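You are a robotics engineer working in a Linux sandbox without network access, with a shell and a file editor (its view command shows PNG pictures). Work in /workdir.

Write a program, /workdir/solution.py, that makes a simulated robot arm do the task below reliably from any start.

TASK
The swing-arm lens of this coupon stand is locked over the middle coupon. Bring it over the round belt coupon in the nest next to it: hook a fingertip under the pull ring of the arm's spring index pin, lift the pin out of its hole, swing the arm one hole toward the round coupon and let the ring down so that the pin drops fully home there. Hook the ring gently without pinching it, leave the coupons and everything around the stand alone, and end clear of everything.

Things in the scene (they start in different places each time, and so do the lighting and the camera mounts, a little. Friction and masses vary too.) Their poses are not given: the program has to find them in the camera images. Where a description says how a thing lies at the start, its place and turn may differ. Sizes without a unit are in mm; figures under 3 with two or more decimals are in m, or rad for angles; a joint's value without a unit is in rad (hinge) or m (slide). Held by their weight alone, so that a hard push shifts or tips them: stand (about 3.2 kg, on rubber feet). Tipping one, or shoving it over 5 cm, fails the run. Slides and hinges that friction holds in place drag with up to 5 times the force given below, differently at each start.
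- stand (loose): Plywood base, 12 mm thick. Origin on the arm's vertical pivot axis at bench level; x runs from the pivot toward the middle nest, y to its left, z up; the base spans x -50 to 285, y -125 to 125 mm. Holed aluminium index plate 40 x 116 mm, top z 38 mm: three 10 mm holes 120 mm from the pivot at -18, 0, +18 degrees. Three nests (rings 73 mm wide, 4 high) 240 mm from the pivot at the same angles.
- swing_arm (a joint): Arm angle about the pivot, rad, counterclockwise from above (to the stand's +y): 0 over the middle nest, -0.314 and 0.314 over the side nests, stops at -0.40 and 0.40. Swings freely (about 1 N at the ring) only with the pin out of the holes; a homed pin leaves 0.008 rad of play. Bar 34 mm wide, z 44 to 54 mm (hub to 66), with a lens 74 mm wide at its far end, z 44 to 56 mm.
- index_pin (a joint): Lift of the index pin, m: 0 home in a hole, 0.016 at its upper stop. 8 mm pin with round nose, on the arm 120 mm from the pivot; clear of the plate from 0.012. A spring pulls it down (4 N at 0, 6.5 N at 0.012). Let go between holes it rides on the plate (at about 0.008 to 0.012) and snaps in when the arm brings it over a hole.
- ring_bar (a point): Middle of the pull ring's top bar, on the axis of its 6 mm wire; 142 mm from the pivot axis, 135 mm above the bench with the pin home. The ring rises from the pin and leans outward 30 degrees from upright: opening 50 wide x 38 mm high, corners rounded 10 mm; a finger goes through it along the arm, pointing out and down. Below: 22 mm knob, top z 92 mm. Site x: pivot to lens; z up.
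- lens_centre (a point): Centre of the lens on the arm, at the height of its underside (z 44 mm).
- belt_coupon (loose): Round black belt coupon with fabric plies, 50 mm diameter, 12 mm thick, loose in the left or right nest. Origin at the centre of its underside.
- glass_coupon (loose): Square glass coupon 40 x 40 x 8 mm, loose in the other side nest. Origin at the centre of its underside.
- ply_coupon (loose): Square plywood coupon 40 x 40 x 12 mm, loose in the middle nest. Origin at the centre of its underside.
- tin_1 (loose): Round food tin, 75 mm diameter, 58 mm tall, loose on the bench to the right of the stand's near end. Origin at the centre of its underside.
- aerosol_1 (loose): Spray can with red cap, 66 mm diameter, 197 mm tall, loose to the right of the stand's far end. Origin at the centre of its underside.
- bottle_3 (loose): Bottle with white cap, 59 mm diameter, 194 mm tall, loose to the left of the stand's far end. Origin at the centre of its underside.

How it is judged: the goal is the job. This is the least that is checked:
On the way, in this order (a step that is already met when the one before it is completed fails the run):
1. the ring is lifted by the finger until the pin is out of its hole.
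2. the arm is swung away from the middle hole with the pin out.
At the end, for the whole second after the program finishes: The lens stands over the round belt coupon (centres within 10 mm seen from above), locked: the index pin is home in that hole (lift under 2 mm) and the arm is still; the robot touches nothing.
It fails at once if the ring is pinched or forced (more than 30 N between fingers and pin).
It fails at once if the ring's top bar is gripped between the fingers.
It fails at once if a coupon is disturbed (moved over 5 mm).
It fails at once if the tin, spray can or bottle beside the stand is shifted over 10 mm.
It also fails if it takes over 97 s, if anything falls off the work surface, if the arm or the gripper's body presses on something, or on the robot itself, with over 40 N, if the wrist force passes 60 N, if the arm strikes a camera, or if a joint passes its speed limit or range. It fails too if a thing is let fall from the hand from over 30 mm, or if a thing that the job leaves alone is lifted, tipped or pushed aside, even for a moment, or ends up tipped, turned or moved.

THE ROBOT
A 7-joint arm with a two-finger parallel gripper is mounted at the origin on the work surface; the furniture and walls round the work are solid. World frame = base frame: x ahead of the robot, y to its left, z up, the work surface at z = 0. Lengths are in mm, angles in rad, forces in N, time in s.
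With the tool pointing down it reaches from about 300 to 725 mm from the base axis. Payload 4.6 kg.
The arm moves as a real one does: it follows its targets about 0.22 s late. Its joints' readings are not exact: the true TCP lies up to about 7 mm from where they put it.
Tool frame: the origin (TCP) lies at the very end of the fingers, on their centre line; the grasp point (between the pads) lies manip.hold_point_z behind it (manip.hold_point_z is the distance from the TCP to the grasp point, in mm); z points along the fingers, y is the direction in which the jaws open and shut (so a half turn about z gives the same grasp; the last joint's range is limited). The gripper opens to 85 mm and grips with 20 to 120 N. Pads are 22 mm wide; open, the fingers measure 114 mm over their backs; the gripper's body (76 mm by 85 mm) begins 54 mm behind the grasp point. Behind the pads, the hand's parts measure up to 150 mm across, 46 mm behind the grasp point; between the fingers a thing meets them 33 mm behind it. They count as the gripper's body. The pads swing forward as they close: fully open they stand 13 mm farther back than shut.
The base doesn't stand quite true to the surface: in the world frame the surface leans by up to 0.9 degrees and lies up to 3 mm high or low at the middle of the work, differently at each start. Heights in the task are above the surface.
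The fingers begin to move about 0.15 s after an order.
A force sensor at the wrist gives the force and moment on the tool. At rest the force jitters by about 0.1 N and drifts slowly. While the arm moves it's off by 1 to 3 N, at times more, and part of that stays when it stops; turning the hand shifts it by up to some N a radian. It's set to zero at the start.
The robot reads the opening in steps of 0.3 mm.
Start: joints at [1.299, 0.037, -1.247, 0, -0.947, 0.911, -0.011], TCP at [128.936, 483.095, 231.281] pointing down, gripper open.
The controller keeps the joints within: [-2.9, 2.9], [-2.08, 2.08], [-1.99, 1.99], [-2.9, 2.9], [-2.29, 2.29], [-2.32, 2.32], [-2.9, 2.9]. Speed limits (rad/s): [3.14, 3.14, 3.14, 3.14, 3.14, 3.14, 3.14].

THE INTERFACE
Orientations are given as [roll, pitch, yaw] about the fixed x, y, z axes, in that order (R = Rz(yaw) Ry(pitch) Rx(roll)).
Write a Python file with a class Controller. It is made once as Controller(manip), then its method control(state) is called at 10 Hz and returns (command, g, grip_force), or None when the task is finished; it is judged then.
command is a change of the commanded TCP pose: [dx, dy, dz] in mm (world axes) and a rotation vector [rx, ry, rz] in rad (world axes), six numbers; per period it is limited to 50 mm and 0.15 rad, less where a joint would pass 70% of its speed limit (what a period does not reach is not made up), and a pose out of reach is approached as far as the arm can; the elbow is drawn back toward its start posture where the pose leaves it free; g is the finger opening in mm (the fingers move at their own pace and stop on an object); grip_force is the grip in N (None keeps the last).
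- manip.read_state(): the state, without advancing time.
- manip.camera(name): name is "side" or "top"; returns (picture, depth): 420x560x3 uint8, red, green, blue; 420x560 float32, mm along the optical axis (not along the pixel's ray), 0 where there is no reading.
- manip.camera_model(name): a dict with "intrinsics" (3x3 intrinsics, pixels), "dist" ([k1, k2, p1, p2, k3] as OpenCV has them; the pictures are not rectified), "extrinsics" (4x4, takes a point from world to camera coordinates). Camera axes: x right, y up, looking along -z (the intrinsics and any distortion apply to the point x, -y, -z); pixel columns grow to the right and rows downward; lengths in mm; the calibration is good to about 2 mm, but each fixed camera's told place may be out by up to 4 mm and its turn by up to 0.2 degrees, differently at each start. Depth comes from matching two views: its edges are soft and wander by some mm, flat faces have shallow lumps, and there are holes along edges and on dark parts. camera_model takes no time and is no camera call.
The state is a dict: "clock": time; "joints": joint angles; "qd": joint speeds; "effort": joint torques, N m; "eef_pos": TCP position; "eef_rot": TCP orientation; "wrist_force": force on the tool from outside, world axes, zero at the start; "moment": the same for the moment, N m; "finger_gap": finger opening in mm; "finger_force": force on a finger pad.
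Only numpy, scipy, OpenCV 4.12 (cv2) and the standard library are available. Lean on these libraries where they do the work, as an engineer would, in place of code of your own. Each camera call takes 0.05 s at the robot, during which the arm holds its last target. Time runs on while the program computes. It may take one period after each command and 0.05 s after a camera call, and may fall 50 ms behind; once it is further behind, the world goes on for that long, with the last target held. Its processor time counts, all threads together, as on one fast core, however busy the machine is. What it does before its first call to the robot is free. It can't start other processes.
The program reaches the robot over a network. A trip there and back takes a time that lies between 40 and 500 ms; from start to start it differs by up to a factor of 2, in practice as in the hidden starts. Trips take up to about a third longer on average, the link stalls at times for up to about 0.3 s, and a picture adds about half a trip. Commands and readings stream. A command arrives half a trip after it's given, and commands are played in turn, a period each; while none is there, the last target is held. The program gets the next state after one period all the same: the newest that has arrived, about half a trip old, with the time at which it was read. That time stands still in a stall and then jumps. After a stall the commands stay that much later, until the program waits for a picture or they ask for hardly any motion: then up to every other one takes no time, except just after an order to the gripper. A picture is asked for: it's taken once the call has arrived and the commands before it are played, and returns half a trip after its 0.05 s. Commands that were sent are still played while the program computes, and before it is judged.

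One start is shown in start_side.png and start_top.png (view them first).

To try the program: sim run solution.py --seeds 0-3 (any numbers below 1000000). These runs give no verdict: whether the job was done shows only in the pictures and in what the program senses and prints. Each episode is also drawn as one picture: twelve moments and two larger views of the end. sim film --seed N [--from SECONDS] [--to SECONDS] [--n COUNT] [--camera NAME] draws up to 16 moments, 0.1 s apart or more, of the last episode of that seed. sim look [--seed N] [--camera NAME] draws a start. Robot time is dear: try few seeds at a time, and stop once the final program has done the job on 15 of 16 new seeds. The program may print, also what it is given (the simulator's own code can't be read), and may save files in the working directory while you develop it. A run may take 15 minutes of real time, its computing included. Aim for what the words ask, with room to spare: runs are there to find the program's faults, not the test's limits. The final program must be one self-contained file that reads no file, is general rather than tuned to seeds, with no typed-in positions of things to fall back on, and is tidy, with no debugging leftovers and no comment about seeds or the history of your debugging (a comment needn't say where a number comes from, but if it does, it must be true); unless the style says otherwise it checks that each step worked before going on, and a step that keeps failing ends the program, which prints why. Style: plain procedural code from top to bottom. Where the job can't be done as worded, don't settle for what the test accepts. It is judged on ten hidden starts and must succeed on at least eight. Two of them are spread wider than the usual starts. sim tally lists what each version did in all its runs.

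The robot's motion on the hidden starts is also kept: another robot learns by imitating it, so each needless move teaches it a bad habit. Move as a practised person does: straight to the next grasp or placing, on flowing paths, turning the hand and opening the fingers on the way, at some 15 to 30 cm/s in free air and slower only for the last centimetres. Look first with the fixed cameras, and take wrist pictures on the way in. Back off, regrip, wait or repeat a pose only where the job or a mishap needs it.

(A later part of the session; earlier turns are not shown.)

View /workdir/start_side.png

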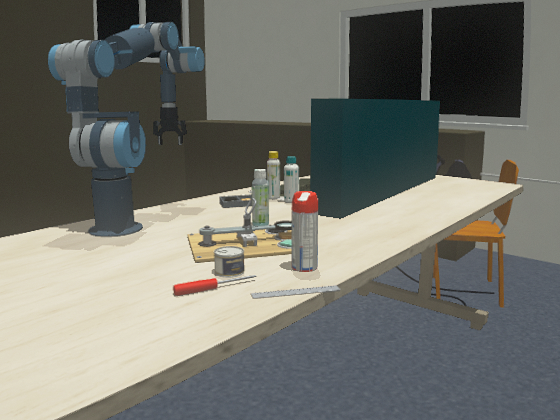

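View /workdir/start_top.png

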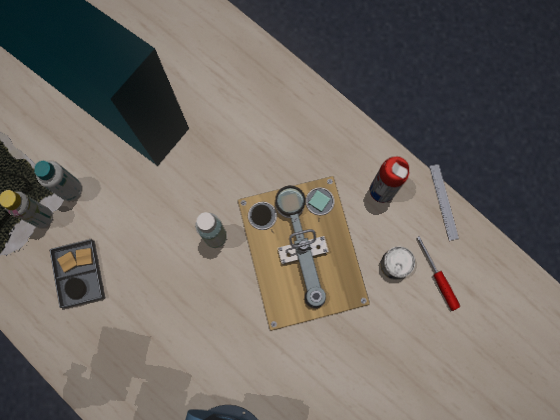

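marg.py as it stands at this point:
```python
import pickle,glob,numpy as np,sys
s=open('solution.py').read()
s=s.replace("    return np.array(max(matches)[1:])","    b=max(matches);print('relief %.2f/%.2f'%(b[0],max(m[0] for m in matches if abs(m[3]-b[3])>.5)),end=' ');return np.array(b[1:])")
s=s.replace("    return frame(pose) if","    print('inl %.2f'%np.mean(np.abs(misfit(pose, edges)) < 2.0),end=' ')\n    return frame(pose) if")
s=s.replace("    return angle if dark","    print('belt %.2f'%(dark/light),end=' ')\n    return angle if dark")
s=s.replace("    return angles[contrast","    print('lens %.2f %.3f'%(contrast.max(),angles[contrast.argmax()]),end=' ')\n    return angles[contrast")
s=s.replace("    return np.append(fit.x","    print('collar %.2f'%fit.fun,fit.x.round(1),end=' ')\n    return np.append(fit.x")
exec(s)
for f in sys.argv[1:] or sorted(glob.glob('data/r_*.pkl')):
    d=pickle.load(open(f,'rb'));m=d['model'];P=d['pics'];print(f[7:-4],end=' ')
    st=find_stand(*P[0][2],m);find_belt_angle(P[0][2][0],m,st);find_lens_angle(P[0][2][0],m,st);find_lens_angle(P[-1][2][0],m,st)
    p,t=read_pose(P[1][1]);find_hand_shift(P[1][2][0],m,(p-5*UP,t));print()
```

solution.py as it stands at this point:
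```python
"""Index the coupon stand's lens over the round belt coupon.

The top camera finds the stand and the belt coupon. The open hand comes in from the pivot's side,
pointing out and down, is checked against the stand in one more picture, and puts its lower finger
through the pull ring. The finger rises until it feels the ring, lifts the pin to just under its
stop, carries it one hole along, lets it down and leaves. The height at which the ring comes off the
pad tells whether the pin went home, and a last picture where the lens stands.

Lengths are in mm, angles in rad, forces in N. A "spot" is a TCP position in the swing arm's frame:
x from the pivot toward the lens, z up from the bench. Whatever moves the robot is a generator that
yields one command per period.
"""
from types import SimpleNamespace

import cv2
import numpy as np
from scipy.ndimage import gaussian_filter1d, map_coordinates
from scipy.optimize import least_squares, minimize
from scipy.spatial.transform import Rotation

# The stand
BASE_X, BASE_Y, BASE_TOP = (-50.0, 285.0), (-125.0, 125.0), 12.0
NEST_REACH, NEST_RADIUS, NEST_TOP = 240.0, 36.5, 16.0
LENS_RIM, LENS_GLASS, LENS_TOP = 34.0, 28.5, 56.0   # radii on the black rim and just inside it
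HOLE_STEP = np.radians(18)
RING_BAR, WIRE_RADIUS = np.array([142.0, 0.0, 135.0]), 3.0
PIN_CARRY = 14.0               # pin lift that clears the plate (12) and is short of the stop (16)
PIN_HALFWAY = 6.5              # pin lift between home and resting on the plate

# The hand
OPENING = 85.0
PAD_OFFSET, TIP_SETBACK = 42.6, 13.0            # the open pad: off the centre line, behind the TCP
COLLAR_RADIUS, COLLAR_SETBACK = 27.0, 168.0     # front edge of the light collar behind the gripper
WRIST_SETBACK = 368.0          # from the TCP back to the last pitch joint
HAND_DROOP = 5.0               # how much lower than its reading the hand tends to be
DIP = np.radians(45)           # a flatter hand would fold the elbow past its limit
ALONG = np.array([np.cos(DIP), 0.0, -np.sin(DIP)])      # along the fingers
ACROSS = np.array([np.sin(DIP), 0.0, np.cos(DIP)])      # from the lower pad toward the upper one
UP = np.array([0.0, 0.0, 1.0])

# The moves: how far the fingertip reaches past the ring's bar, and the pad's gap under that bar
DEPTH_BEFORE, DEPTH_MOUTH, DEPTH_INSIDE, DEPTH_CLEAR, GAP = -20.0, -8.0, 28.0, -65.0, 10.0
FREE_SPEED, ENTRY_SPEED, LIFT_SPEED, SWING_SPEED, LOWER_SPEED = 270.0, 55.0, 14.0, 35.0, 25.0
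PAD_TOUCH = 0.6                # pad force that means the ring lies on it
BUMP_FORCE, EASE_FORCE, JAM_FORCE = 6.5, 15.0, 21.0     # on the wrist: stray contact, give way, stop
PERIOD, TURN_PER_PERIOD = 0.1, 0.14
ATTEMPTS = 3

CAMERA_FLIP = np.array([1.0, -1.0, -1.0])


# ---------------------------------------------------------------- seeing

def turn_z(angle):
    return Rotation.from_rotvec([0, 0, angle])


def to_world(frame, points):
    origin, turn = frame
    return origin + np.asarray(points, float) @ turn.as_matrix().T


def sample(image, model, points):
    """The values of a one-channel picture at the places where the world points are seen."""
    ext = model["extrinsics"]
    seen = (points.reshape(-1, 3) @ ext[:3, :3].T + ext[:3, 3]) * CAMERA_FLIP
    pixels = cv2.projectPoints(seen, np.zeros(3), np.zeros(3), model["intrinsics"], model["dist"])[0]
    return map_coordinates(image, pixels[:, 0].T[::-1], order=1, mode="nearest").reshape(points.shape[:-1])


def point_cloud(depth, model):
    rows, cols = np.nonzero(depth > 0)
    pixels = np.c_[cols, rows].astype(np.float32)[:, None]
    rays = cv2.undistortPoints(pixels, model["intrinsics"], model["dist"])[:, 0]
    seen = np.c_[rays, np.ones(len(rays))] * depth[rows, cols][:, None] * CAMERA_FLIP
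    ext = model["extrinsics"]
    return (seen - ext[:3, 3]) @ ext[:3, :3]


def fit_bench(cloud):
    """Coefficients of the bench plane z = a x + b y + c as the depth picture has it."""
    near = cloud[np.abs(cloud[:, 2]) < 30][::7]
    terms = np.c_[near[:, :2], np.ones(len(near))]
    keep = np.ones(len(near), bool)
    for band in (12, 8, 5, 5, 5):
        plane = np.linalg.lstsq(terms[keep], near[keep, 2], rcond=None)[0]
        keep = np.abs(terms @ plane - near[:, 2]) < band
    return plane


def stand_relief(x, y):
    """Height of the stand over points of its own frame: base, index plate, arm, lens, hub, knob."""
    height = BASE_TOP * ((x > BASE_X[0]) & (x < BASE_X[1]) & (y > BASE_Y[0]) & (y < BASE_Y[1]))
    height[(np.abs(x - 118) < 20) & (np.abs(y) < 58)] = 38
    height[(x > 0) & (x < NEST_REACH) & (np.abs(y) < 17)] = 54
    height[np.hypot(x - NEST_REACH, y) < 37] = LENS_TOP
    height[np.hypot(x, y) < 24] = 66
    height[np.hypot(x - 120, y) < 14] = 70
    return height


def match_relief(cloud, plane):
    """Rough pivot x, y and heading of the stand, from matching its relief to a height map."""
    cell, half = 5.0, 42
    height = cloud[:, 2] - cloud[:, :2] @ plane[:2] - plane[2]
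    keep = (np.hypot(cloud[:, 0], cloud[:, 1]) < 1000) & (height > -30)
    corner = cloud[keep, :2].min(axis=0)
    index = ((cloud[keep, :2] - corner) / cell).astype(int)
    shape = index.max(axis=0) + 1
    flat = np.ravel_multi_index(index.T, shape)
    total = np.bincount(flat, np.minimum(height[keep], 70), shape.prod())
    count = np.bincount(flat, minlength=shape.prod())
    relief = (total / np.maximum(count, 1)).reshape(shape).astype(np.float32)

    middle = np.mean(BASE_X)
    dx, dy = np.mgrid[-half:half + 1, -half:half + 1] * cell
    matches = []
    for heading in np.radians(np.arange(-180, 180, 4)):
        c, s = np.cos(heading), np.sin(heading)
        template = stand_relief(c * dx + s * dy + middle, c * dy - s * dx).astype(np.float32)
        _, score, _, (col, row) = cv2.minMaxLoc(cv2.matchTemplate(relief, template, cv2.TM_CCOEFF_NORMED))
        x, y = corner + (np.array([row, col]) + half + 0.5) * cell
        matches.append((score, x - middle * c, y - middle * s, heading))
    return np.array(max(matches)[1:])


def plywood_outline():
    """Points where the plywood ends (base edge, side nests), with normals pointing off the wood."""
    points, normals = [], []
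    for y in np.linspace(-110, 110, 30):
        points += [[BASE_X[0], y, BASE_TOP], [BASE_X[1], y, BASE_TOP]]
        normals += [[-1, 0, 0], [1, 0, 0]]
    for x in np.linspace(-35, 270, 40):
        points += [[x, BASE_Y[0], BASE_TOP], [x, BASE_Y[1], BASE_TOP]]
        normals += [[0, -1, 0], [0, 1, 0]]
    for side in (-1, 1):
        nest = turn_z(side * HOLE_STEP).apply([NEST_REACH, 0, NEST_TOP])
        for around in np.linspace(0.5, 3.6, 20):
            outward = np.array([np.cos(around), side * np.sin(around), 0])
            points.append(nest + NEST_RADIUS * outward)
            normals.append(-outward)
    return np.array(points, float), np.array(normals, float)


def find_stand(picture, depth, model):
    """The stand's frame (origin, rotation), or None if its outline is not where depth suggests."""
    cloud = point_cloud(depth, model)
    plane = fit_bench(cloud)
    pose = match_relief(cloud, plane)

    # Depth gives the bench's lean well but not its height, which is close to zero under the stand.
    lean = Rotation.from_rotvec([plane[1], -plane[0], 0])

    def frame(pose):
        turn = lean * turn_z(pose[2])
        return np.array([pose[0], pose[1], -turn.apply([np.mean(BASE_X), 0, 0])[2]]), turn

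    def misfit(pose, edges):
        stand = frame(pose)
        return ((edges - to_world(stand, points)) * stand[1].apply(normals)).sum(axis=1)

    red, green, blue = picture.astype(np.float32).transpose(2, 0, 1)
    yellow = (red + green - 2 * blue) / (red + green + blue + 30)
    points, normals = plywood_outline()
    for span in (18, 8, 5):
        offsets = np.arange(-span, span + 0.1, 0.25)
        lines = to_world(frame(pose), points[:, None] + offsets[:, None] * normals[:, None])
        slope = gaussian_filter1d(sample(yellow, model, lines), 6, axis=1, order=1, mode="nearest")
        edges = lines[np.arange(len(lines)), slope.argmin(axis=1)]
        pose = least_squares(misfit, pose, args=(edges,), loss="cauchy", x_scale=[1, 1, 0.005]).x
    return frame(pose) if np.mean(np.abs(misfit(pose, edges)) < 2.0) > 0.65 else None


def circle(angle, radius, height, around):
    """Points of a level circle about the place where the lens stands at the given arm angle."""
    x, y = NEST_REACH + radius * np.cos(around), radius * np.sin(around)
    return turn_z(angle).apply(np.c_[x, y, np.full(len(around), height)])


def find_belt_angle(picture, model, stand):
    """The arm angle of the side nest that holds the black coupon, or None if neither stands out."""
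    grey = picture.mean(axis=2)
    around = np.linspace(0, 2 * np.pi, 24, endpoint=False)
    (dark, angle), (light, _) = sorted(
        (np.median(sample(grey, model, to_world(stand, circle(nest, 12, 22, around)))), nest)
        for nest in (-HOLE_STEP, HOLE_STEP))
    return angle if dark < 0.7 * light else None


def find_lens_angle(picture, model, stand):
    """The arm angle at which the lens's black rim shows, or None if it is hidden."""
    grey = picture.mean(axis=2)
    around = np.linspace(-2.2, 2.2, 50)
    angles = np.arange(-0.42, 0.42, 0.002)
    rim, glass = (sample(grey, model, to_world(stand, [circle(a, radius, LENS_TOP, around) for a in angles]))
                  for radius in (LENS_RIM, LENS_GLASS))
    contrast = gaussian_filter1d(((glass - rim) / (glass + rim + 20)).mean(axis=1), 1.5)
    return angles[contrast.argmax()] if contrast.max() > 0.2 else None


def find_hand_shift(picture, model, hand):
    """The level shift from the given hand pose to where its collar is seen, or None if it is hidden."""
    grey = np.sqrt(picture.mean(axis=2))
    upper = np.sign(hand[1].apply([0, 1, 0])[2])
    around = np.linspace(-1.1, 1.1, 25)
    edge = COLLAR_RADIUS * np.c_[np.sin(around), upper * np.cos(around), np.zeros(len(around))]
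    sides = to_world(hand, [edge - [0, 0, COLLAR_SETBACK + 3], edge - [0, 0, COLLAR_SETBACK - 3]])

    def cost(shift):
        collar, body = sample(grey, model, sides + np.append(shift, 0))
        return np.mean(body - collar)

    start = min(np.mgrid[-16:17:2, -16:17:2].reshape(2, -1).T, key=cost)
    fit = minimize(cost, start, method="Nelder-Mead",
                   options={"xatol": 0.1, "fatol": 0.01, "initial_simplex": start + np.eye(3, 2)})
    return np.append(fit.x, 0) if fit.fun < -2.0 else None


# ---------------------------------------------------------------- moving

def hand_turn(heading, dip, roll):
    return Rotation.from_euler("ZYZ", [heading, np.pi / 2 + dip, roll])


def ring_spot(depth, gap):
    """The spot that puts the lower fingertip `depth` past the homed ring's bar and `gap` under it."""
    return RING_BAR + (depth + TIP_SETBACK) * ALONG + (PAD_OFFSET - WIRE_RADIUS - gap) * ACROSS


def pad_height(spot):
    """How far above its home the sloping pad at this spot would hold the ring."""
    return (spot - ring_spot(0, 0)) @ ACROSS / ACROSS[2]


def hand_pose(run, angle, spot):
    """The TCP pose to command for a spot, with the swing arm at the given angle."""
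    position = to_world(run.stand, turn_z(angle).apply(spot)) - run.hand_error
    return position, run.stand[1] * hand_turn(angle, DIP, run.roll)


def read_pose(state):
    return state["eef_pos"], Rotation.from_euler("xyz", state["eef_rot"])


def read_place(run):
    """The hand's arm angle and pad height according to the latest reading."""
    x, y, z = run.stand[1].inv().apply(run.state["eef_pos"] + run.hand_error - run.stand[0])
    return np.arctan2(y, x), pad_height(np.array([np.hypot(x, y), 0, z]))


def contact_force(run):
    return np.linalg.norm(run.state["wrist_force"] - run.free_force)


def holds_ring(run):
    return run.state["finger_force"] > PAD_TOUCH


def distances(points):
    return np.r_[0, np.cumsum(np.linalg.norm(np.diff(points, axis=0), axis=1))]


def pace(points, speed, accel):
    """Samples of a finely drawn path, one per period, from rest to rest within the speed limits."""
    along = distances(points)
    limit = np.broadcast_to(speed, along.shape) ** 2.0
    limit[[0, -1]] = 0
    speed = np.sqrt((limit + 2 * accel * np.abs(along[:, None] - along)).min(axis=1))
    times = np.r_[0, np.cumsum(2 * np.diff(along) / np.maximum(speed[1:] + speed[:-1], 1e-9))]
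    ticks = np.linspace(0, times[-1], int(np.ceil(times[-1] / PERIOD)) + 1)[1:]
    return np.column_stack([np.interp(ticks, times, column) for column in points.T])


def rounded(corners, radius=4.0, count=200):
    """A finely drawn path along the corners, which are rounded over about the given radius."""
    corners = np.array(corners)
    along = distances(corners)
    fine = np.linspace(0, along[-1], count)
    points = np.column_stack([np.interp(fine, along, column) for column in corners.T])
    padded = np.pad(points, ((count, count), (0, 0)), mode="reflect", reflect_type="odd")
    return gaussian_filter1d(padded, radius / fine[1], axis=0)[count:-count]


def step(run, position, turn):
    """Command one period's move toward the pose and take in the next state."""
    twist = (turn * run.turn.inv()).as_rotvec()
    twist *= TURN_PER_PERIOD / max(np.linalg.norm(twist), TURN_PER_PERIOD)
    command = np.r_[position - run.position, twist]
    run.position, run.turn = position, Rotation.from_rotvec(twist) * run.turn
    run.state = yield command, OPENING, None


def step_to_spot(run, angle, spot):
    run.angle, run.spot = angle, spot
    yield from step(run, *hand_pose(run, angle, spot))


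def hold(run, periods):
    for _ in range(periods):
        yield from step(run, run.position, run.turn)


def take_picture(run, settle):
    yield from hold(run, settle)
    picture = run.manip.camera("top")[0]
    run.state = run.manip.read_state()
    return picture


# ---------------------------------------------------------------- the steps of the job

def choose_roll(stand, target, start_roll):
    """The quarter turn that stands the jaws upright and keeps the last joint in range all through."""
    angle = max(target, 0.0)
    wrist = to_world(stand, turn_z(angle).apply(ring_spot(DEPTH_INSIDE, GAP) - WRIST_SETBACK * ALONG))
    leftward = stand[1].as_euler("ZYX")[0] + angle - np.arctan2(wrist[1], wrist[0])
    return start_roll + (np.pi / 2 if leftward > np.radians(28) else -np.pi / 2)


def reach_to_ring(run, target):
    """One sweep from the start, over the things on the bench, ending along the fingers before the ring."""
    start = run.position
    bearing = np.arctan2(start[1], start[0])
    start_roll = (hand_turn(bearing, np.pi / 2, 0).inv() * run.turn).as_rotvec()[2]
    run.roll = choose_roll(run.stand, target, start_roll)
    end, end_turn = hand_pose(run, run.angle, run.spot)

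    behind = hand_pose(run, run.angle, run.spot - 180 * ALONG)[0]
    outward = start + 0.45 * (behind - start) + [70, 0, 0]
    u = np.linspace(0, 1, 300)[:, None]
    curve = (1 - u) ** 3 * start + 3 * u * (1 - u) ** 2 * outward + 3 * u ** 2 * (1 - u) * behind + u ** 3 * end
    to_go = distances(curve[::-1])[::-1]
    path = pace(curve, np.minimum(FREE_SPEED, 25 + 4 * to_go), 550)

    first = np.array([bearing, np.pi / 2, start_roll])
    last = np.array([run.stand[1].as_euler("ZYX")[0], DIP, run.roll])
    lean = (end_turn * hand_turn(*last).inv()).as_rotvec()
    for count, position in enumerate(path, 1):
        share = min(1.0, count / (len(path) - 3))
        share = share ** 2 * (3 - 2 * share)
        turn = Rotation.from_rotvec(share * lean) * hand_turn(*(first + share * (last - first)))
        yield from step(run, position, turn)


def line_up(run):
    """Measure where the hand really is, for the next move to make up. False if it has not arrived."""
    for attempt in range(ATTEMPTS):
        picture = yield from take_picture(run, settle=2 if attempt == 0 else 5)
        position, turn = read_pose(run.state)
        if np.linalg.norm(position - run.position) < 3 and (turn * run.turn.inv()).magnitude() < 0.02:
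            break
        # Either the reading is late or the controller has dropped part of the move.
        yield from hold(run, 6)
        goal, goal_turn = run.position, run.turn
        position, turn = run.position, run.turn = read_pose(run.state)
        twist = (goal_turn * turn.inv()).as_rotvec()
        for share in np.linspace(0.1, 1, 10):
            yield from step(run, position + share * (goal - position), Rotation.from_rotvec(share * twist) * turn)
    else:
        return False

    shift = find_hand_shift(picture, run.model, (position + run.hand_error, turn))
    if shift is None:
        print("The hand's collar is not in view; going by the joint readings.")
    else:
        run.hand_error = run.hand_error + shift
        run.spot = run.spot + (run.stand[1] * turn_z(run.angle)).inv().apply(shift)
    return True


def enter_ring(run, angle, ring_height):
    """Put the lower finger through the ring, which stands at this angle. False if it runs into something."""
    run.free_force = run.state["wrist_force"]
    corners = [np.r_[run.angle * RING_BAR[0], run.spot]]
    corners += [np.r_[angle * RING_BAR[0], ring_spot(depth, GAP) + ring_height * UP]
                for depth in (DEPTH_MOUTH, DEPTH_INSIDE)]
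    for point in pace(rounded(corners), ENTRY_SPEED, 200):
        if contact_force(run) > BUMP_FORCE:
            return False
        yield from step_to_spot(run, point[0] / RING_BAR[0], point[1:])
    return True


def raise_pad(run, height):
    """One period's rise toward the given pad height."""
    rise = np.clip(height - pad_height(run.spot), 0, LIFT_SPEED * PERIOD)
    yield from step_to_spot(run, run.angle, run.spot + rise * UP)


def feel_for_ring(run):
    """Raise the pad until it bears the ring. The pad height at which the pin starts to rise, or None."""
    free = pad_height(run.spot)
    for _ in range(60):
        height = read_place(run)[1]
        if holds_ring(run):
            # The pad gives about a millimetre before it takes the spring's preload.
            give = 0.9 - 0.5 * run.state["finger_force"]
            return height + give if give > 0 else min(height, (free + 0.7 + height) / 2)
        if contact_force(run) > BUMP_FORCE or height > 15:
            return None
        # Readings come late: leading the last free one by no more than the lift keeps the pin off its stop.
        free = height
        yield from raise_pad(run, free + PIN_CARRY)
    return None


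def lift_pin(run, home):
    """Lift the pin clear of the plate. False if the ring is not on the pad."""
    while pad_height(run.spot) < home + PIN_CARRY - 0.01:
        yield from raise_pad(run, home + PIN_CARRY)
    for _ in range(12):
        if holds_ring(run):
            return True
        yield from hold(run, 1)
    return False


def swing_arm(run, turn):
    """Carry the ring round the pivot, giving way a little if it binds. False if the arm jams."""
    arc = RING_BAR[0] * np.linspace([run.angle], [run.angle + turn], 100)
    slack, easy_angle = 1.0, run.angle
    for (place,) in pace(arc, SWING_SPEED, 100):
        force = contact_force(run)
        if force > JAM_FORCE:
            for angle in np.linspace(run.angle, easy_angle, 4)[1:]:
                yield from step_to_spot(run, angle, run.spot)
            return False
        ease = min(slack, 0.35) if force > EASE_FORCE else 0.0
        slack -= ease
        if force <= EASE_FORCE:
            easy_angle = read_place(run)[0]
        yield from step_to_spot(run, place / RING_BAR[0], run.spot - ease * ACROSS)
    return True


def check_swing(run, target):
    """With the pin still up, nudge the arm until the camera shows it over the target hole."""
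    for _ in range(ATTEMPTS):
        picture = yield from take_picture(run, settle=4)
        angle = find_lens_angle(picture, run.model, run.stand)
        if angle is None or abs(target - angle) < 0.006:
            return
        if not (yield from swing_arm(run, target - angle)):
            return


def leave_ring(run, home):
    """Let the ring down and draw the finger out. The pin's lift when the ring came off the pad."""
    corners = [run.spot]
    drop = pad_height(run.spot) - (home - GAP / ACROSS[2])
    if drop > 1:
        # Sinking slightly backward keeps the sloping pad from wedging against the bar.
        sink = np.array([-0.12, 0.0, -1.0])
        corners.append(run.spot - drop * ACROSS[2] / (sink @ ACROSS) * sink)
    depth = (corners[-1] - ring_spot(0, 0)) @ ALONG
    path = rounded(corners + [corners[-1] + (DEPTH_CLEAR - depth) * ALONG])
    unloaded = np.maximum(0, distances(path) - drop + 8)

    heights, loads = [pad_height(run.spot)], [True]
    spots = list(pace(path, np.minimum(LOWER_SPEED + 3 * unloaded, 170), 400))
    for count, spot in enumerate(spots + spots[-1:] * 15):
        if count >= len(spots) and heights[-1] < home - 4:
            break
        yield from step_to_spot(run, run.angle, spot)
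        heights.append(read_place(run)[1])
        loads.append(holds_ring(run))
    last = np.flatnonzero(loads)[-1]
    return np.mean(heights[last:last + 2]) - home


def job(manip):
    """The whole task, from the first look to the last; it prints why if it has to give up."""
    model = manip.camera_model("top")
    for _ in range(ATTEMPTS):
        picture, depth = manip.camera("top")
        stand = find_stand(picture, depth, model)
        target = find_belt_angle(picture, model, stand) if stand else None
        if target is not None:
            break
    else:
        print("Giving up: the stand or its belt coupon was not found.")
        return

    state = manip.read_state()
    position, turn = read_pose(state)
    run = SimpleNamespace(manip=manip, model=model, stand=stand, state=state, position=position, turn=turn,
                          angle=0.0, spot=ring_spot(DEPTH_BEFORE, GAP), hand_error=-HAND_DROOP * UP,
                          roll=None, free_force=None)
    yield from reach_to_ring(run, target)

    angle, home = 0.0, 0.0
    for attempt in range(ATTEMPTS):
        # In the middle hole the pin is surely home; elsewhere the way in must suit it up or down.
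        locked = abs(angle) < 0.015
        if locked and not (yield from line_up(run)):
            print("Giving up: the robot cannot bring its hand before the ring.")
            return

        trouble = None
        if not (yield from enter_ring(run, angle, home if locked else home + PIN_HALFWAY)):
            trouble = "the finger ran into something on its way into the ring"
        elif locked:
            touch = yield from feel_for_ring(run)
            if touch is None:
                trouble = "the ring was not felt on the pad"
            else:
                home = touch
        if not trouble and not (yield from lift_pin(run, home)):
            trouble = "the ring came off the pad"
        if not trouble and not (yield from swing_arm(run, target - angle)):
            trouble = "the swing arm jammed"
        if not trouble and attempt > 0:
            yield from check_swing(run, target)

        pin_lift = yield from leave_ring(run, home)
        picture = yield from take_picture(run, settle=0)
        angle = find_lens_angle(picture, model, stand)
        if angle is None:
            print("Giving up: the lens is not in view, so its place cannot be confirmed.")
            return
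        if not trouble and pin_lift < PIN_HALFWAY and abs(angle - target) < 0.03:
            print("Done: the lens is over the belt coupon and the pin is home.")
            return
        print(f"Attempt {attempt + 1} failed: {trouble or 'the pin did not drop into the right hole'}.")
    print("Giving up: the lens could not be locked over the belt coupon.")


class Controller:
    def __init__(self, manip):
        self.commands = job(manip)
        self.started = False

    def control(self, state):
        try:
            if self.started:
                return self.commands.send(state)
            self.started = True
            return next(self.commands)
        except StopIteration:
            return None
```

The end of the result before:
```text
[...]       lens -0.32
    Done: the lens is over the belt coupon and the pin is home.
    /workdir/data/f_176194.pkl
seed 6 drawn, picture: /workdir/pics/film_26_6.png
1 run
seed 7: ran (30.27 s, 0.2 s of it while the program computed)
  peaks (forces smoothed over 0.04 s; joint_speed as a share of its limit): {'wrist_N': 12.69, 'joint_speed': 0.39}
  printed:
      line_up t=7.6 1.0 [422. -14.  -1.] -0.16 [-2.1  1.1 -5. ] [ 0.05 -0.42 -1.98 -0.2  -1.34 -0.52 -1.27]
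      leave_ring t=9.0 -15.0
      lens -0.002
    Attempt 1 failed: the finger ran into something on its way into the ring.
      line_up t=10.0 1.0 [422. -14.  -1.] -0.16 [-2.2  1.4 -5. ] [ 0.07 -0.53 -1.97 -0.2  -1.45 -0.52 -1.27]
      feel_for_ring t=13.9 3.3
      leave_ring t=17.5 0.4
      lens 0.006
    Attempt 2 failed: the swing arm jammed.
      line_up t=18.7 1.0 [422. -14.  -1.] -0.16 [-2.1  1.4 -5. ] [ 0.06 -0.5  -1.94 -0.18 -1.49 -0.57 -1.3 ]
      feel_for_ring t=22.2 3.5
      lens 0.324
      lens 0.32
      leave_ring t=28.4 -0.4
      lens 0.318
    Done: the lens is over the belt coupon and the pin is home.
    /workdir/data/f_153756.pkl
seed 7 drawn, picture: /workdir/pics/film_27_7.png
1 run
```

```bash
cd /workdir; cat > ru.py <<'E'
import pickle,glob,numpy as np,sys
s=open('solution.py').read()
s=s.replace("    return np.array(max(matches)[1:])","    b=max(matches);print(np.round(b,2),np.round(max(m for m in matches if abs(m[3]-b[3])>.5),2),np.round(max([m for m in matches if np.hypot(m[1]+117*np.cos(m[3])-b[1]-117,m[2]+117*np.sin(m[3])-b[2])>150]+[(0,)]),2));OUT.append(relief);return np.array(b[1:])")
OUT=[];np.set_printoptions(suppress=True)
exec(s)
for f in sorted(glob.glob('data/r_*.pkl')):
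    d=pickle.load(open(f,'rb'));find_stand(*d['pics'][0][2],d['model'])
cv2.imwrite('a.png',np.hstack([cv2.resize(np.clip(r[::-1,::-1]*3+30,0,255).astype(np.uint8),(700,520)) for r in (OUT[5],OUT[9])]))
E
python3 ru.py
```

View /workdir/a.png

```text
[   0.69  441.28 -136.55   -0.28] [   0.63  672.18 -201.32    2.86] [  0.54 694.17 142.     0.63]
[   0.65  445.58 -173.1    -0.14] [   0.61  683.3  -205.81    3.  ] [  0.51 707.42 133.92   0.77]
[   0.64  438.55 -137.37   -0.28] [   0.59  674.45 -202.15    2.86] [  0.56 727.75   8.48   1.05]
[   0.73  401.93 -109.97    0.28] [  0.68 632.82 -40.2   -2.86] [  0.51 745.86  58.47   1.19]
[   0.69  407.06 -165.95    0.07] [   0.65  646.49 -144.56   -3.07] [  0.54 693.57  44.83   0.98]
[  0.55 420.96 -14.73  -0.14] [  0.53 892.73 219.11  -2.79] [  0.53 892.73 219.11  -2.79]
[   0.66  389.52 -180.67    0.14] [   0.6   630.81 -134.89   -2.93] [  0.52 746.86  36.74   1.19]
[   0.69  438.3  -169.69   -0.07] [   0.64  682.73 -186.08    3.07] [  0.53 754.21  25.37   1.26]
[  0.63 424.48 -80.    -0.21] [   0.58  659.35 -128.86    2.93] [  0.52 669.36  71.51   0.63]
[  0.55 441.46 -67.67   0.21] [  0.5  676.33 -18.81  -2.93] [  0.5  691.75 134.49   0.56]
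```

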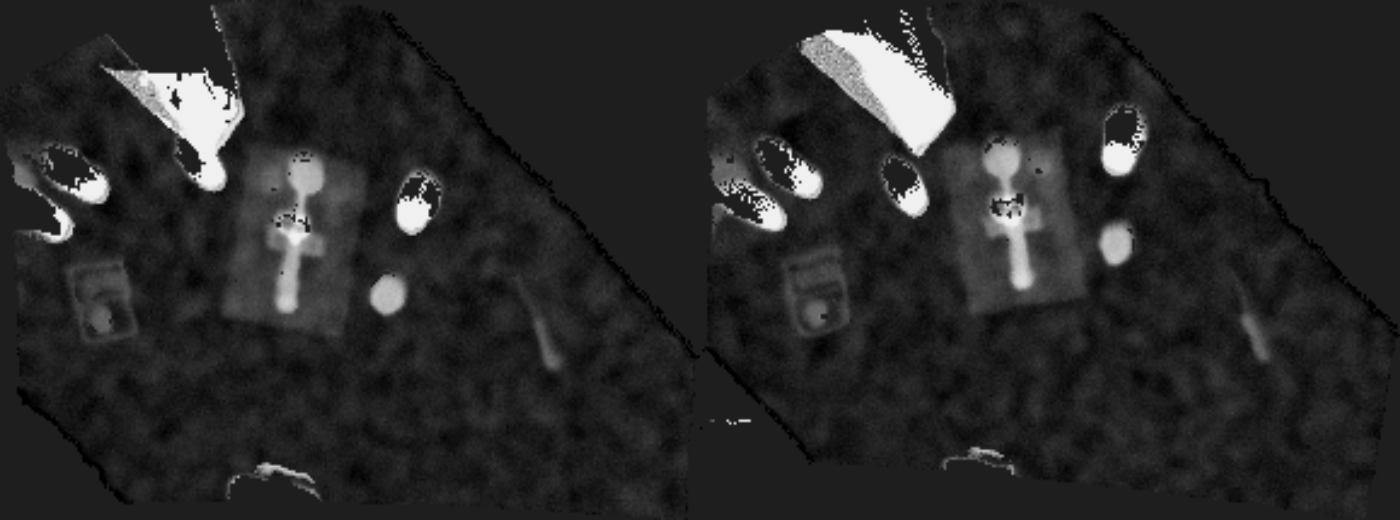

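```bash
cd /workdir; python3 - <<'E'
s=open('solution.py').read()
a=s.index("    matches = []\n");b=s.index("def plywood_outline")
s=s[:a]+'''    matches = []
    for heading in np.radians(np.arange(-88, 89, 4)):
        c, s = np.cos(heading), np.sin(heading)
        x, y = c * dx + s * dy + middle, c * dy - s * dx
        footprint = (x > BASE_X[0] - 15) & (x < BASE_X[1] + 15) & (y > BASE_Y[0] - 15) & (y < BASE_Y[1] + 15)
        squares = cv2.matchTemplate(relief, stand_relief(x, y).astype(np.float32), cv2.TM_SQDIFF,
                                    mask=footprint.astype(np.float32))
        least, _, (col, row), _ = cv2.minMaxLoc(squares)
        centre = corner + (np.array([row, col]) + half + 0.5) * cell
        matches.append((least / footprint.sum(), centre[0] - middle * c, centre[1] - middle * s, heading))
    return np.array(min(matches)[1:])


'''+s[b:]
s=s.replace("cell, half = 5.0, 42","cell, half = 5.0, 46")
s=s.replace('"""Rough pivot x, y and heading of the stand, from matching its relief to a height map."""','"""Rough pivot x, y and heading of the stand (lens away from the robot), from a height map."""')
s=s.replace("contrast.max() > 0.2 ","contrast.max() > 0.15 ").replace("fit.fun < -2.0","fit.fun < -1.7")
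open('solution.py','w').write(s)
E
cat > ru.py <<'E'
import pickle,glob,numpy as np,sys,time
s=open('solution.py').read()
s=s.replace("    return np.array(min(matches)[1:])","    b=min(matches);print(np.round(b,2),np.round(min(m for m in matches if abs(m[3]-b[3])>.3),2),round(min(AWAY)),end=' ');AWAY.clear();return np.array(b[1:])")
s=s.replace("        centre = corner","        q=squares.copy();i,j=((TRUE-corner)/cell-half).astype(int);q[max(i-20,0):i+20,max(j-20,0):j+20]=1e12;AWAY.append(q.min()/footprint.sum())\n        centre = corner")
AWAY=[];np.set_printoptions(suppress=True,precision=2)
exec(s)
for f in sorted(glob.glob('data/r_*.pkl')):
    d=pickle.load(open(f,'rb'));TRUE=to_world(d['stand'],[117,0,0])[:2];t=time.process_time();st=find_stand(*d['pics'][0][2],d['model']);print(st[0]-d['stand'][0],round(time.process_time()-t,2))
E
python3 ru.py
```

```text
[  68.9   441.28 -136.55   -0.28] [289.95 479.17 -74.87  -0.63] 250 [0. 0. 0.] 0.56
[  71.24  445.58 -173.1    -0.14] [ 302.88  473.19 -104.29   -0.49] 266 [0. 0. 0.] 0.54
[  64.26  438.55 -137.37   -0.28] [ 281.05  324.28 -167.96    0.07] 233 [0. 0. 0.] 0.55
[  63.97  401.93 -109.97    0.28] [285.57 397.66 -49.39  -0.07] 257 [0. 0. 0.] 0.55
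[  64.82  407.06 -165.95    0.07] [ 272.68  401.33 -140.37   -0.28] 254 [0. 0. 0.] 0.55
[ 75.   425.96 -14.73  -0.14] [262.4  443.57  39.08  -0.49] 251 [0.01 0.01 0.  ] 0.53
[  69.21  389.52 -180.67    0.14] [ 270.22  395.95 -114.89   -0.21] 250 [0. 0. 0.] 0.55
[  63.25  438.3  -169.69   -0.07] [ 278.62  443.17 -150.09   -0.42] 250 [0. 0. 0.] 0.55
[ 66.83 424.48 -80.    -0.21] [270.35 439.77 -52.16  -0.56] 251 [0. 0. 0.] 0.54
[ 74.22 446.46 -67.67   0.21] [258.51 445.04 -41.89  -0.14] 256 [ 0.01 -0.01 -0.  ] 0.55
```

```bash
cd /workdir; sed -n 1,52p solution.py; awk 'length>120' solution.py; grep -n "DEV" solution.py; sim run solution.py --seeds 100-103 | grep -v drawn;  sim run solution.py --seeds 104-107 | grep -v drawn
```

```text
"""Index the coupon stand's lens over the round belt coupon.

The top camera finds the stand and the belt coupon. The open hand comes in from the pivot's side,
pointing out and down, is checked against the stand in one more picture, and puts its lower finger
through the pull ring. The finger rises until it feels the ring, lifts the pin to just under its
stop, carries it one hole along, lets it down and leaves. The height at which the ring comes off the
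pad tells whether the pin went home, and a last picture where the lens stands.

Lengths are in mm, angles in rad, forces in N. A "spot" is a TCP position in the swing arm's frame:
x from the pivot toward the lens, z up from the bench. Whatever moves the robot is a generator that
yields one command per period.
"""
from types import SimpleNamespace

import cv2
import numpy as np
from scipy.ndimage import gaussian_filter1d, map_coordinates
from scipy.optimize import least_squares, minimize
from scipy.spatial.transform import Rotation

# The stand
BASE_X, BASE_Y, BASE_TOP = (-50.0, 285.0), (-125.0, 125.0), 12.0
NEST_REACH, NEST_RADIUS, NEST_TOP = 240.0, 36.5, 16.0
LENS_RIM, LENS_GLASS, LENS_TOP = 34.0, 28.5, 56.0   # radii on the black rim and just inside it
HOLE_STEP = np.radians(18)
RING_BAR, WIRE_RADIUS = np.array([142.0, 0.0, 135.0]), 3.0
PIN_CARRY = 14.0               # pin lift that clears the plate (12) and is short of the stop (16)
PIN_HALFWAY = 6.5              # pin lift between home and resting on the plate

# The hand
OPENING = 85.0
PAD_OFFSET, TIP_SETBACK = 42.6, 13.0            # the open pad: off the centre line, behind the TCP
COLLAR_RADIUS, COLLAR_SETBACK = 27.0, 168.0     # front edge of the light collar behind the gripper
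WRIST_SETBACK = 368.0          # from the TCP back to the last pitch joint
HAND_DROOP = 5.0               # how much lower than its reading the hand tends to be
DIP = np.radians(45)           # a flatter hand would fold the elbow past its limit
ALONG = np.array([np.cos(DIP), 0.0, -np.sin(DIP)])      # along the fingers
ACROSS = np.array([np.sin(DIP), 0.0, np.cos(DIP)])      # from the lower pad toward the upper one
UP = np.array([0.0, 0.0, 1.0])

# The moves: how far the fingertip reaches past the ring's bar, and the pad's gap under that bar
DEPTH_BEFORE, DEPTH_MOUTH, DEPTH_INSIDE, DEPTH_CLEAR, GAP = -20.0, -8.0, 28.0, -65.0, 10.0
FREE_SPEED, ENTRY_SPEED, LIFT_SPEED, SWING_SPEED, LOWER_SPEED = 270.0, 55.0, 14.0, 35.0, 25.0
PAD_TOUCH = 0.6                # pad force that means the ring lies on it
BUMP_FORCE, EASE_FORCE, JAM_FORCE = 6.5, 15.0, 21.0     # on the wrist: stray contact, give way, stop
PERIOD, TURN_PER_PERIOD = 0.1, 0.14
ATTEMPTS = 3

CAMERA_FLIP = np.array([1.0, -1.0, -1.0])


# ---------------------------------------------------------------- seeing
seed 100: ran (13.73 s, 0.19 s of it while the program computed)
  peaks (forces smoothed over 0.04 s; joint_speed as a share of its limit): {'wrist_N': 12.33, 'joint_speed': 0.28}
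  printed:
    Done: the lens is over the belt coupon and the pin is home.
seed 101: ran (13.47 s, 0.21 s of it while the program computed)
  peaks (forces smoothed over 0.04 s; joint_speed as a share of its limit): {'wrist_N': 10.47, 'joint_speed': 0.35}
  printed:
    Done: the lens is over the belt coupon and the pin is home.
seed 102: ran (13.37 s, 0.21 s of it while the program computed)
  peaks (forces smoothed over 0.04 s; joint_speed as a share of its limit): {'wrist_N': 15.56, 'joint_speed': 0.33}
  printed:
    Done: the lens is over the belt coupon and the pin is home.
seed 103: ran (13.27 s, 0.18 s of it while the program computed)
  peaks (forces smoothed over 0.04 s; joint_speed as a share of its limit): {'wrist_N': 11.71, 'joint_speed': 0.46}
  printed:
    Done: the lens is over the belt coupon and the pin is home.
4 run
seed 104: ran (13.2 s, 0.2 s of it while the program computed)
  peaks (forces smoothed over 0.04 s; joint_speed as a share of its limit): {'wrist_N': 14.76, 'joint_speed': 0.26}
  printed:
    Done: the lens is over the belt coupon and the pin is home.
seed 105: ran (13.12 s, 0.2 s of it while the program computed)
  peaks (forces smoothed over 0.04 s; joint_speed as a share of its limit): {'wrist_N': 14.45, 'joint_speed': 0.29}
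  printed:
    Done: the lens is over the belt coupon and the pin is home.
seed 106: ran (13.42 s, 0.2 s of it while the program computed)
  peaks (forces smoothed over 0.04 s; joint_speed as a share of its limit): {'wrist_N': 12.55, 'joint_speed': 0.34}
  printed:
    Done: the lens is over the belt coupon and the pin is home.
seed 107: ran (12.95 s, 0.2 s of it while the program computed)
  peaks (forces smoothed over 0.04 s; joint_speed as a share of its limit): {'wrist_N': 9.43, 'joint_speed': 0.41}
  printed:
    Done: the lens is over the belt coupon and the pin is home.
4 run
```

```bash
cd /workdir; sim run solution.py --seeds 108-111 | grep -v drawn;  sim run solution.py --seeds 112-115 | grep -v drawn; python3 - <<'E'
import glob,cv2,numpy as np
o=[]
for s in range(100,116):
    im=cv2.imread(sorted(glob.glob('pics/film_*_%d.png'%s))[-1])[675:,:600][90:350,150:490]
    im=cv2.resize(im,None,fx=1.4,fy=1.4,interpolation=cv2.INTER_CUBIC);cv2.putText(im,str(s),(5,20),0,.7,(0,0,255),2);o.append(im)
cv2.imwrite('a.png',np.vstack([np.hstack(o[i:i+4]) for i in range(0,16,4)]))
E
sim film --seed 102 --from 4 --to 13 --n 16 --camera side; sim tally
```

View /workdir/a.png

```text
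seed 108: ran (13.77 s, 0.21 s of it while the program computed)
  peaks (forces smoothed over 0.04 s; joint_speed as a share of its limit): {'wrist_N': 13.28, 'joint_speed': 0.29}
  printed:
    Done: the lens is over the belt coupon and the pin is home.
seed 109: ran (13.72 s, 0.2 s of it while the program computed)
  peaks (forces smoothed over 0.04 s; joint_speed as a share of its limit): {'wrist_N': 12.66, 'joint_speed': 0.3}
  printed:
    Done: the lens is over the belt coupon and the pin is home.
seed 110: ran (13.77 s, 0.22 s of it while the program computed)
  peaks (forces smoothed over 0.04 s; joint_speed as a share of its limit): {'wrist_N': 9.51, 'joint_speed': 0.38}
  printed:
    Done: the lens is over the belt coupon and the pin is home.
seed 111: ran (13.57 s, 0.2 s of it while the program computed)
  peaks (forces smoothed over 0.04 s; joint_speed as a share of its limit): {'wrist_N': 9.35, 'joint_speed': 0.37}
  printed:
    Done: the lens is over the belt coupon and the pin is home.
4 run
seed 112: ran (13.17 s, 0.2 s of it while the program computed)
  peaks (forces smoothed over 0.04 s; joint_speed as a share of its limit): {'wrist_N': 13.84, 'joint_speed': 0.24}
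  printed:
    Done: the lens is over the belt coupon and the pin is home.
seed 113: ran (13.06 s, 0.19 s of it while the program computed)
  peaks (forces smoothed over 0.04 s; joint_speed as a share of its limit): {'wrist_N': 12.59, 'joint_speed': 0.33}
  printed:
    Done: the lens is over the belt coupon and the pin is home.
seed 114: ran (13.42 s, 0.2 s of it while the program computed)
  peaks (forces smoothed over 0.04 s; joint_speed as a share of its limit): {'wrist_N': 11.92, 'joint_speed': 0.49}
  printed:
    Done: the lens is over the belt coupon and the pin is home.
seed 115: ran (13.01 s, 0.2 s of it while the program computed)
  peaks (forces smoothed over 0.04 s; joint_speed as a share of its limit): {'wrist_N': 9.01, 'joint_speed': 0.4}
  printed:
    Done: the lens is over the belt coupon and the pin is home.
4 run
picture: /workdir/pics/part_0_102.png
version 1, grab.py: 4 runs, on seeds 0-3; peak wrist force 0 N, highest fall 0 mm, largest shift of a thing to be left alone 0 mm
version 2, kin_test.py: 1 runs, on seeds 3; peak wrist force 0 N, highest fall 0 mm, largest shift of a thing to be left alone 0 mm
version 3, e1.py: 2 runs, on seeds 0-1; peak wrist force 30 N, highest fall 0 mm, largest shift of a thing to be left alone 4 mm
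version 4, dev.py: 4 runs, on seeds 1-4; peak wrist force 15 N, highest fall 0 mm, largest shift of a thing to be left alone 1 mm
version 5, dev.py: 2 runs, on seeds 3-4; peak wrist force 6 N, highest fall 0 mm, largest shift of a thing to be left alone 0 mm
version 6, dev.py: 6 runs, on seeds 5-10; peak wrist force 1 N, highest fall 0 mm, largest shift of a thing to be left alone 0 mm
version 7, dev.py: 6 runs, on seeds 5-10; peak wrist force 13 N, highest fall 0 mm, largest shift of a thing to be left alone 1 mm
version 8, fa.py: 1 runs, on seeds 6; peak wrist force 11 N, highest fall 0 mm, largest shift of a thing to be left alone 0 mm
version 9, fb.py: 1 runs, on seeds 7; peak wrist force 13 N, highest fall 0 mm, largest shift of a thing to be left alone 1 mm
version 10, solution.py as it stands: 16 runs, on seeds 100-115; peak wrist force 16 N, highest fall 0 mm, largest shift of a thing to be left alone 1 mm
```

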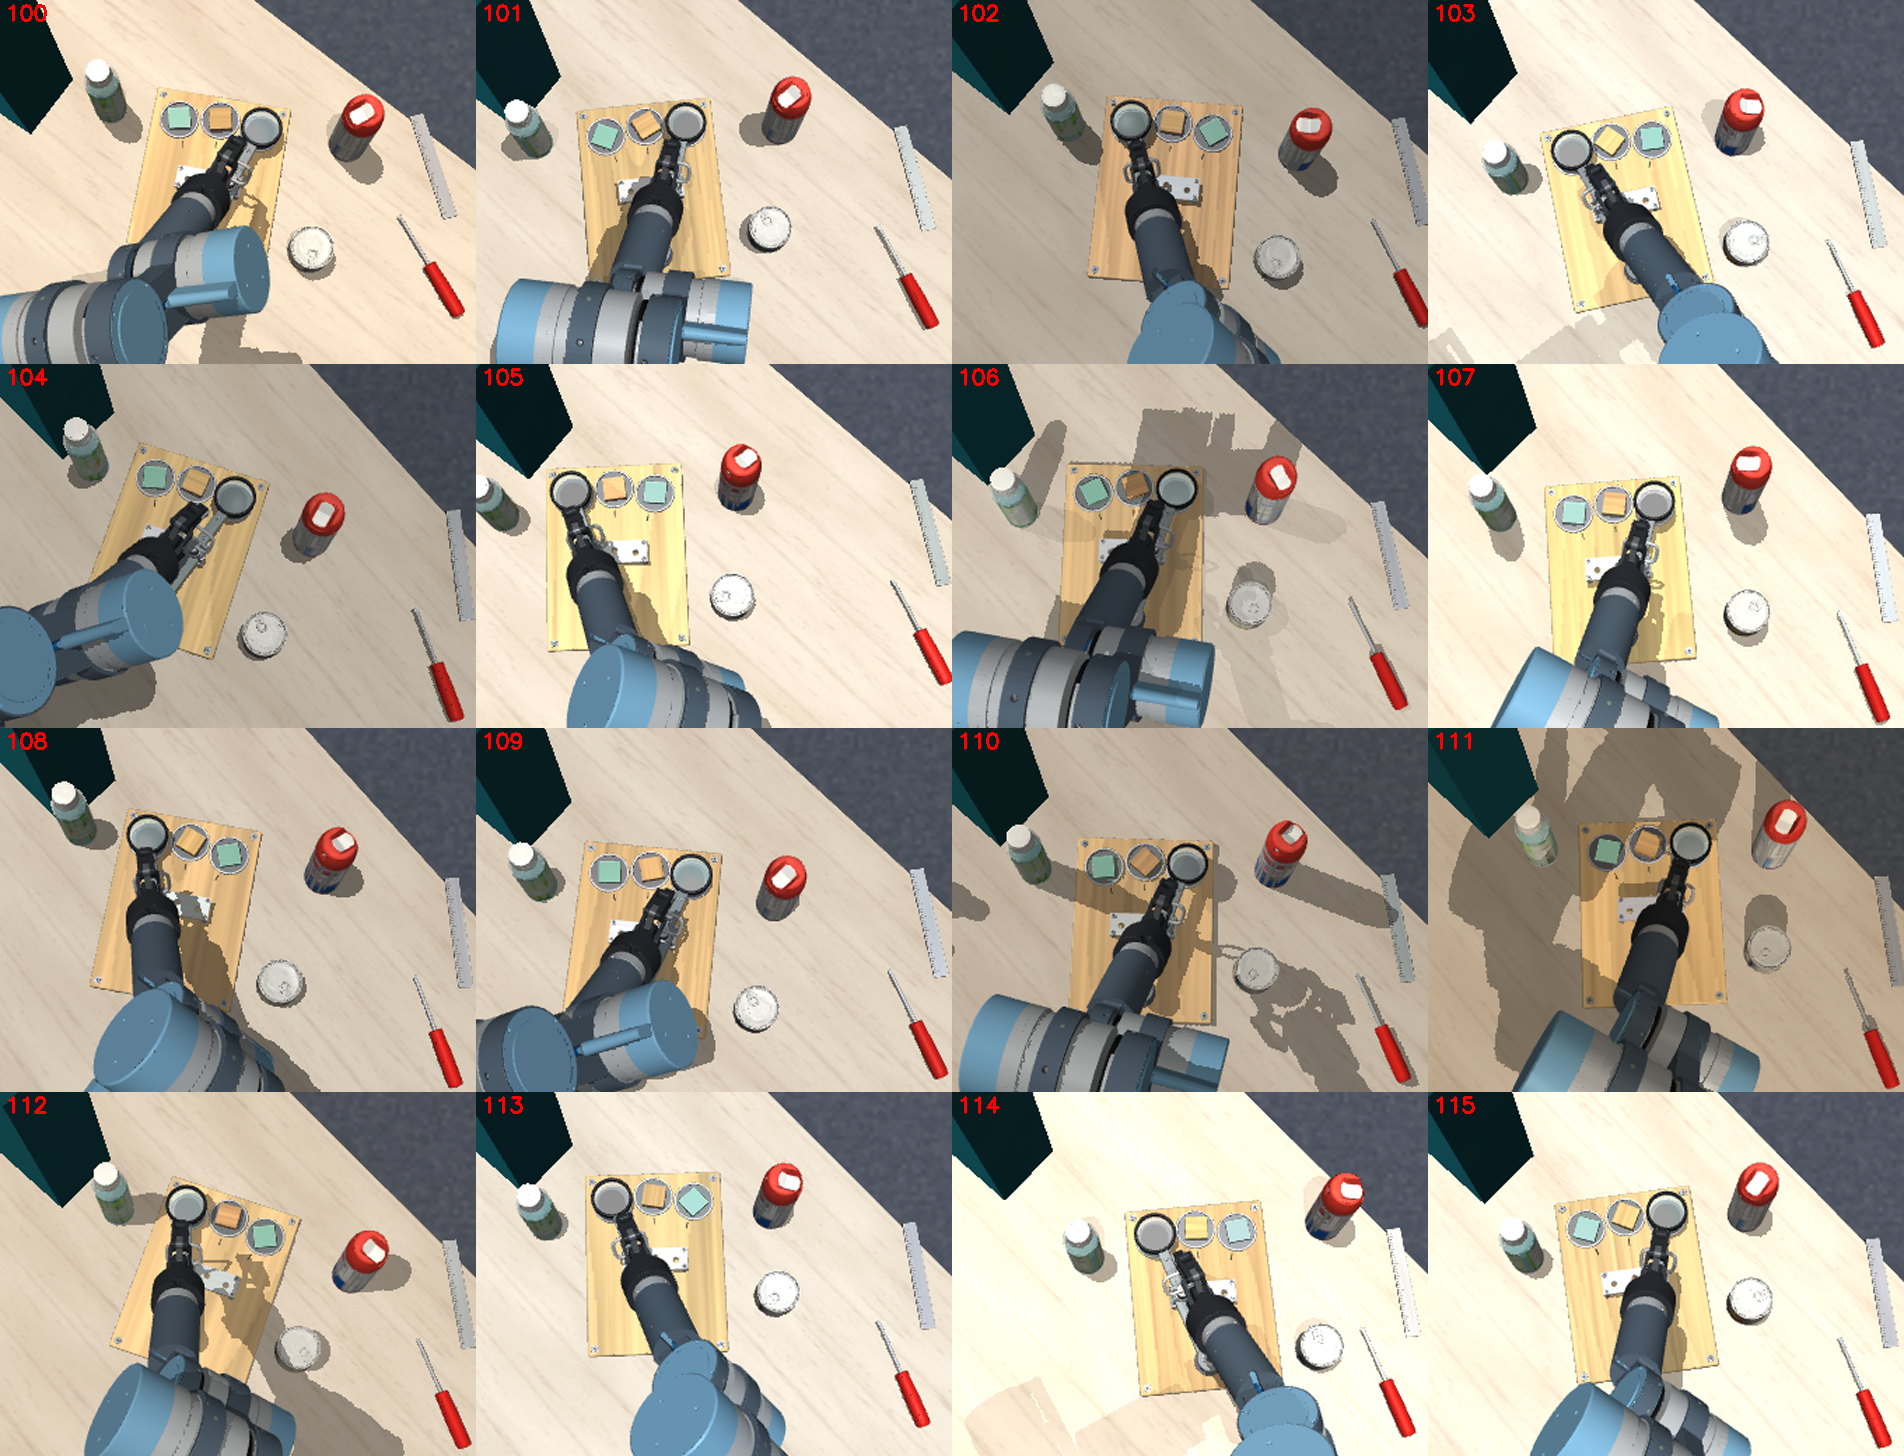

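View /workdir/pics/part_0_102.png

```bash
cd /workdir; mkdir -p dev_files; mv *.py a.png b.png c.png data dev_files/; mv dev_files/solution.py .; rm -rf __pycache__; ls; sim tally | tail -1
```

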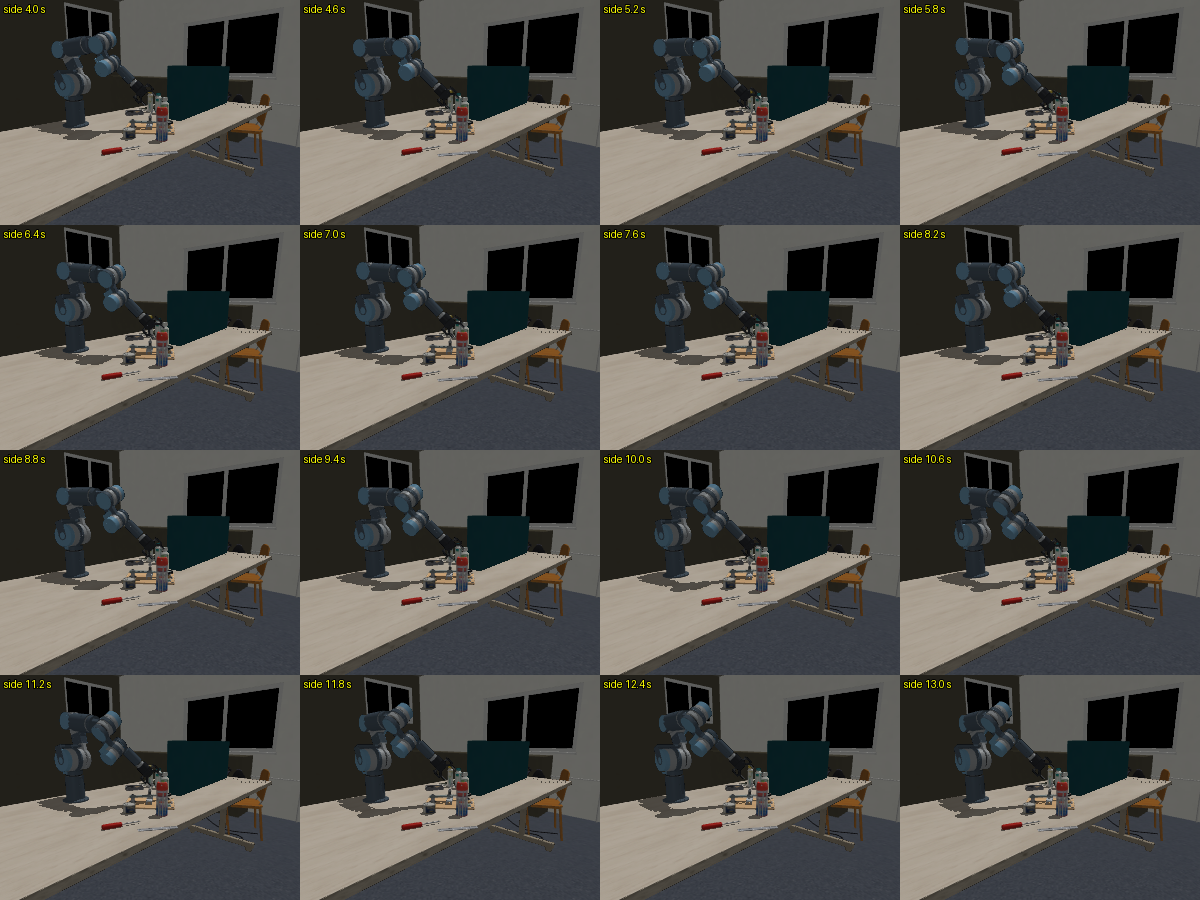

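```text
dev_files
pics
solution.py
start_side.png
start_top.png
version 10, solution.py as it stands: 16 runs, on seeds 100-115; peak wrist force 16 N, highest fall 0 mm, largest shift of a thing to be left alone 1 mm
```

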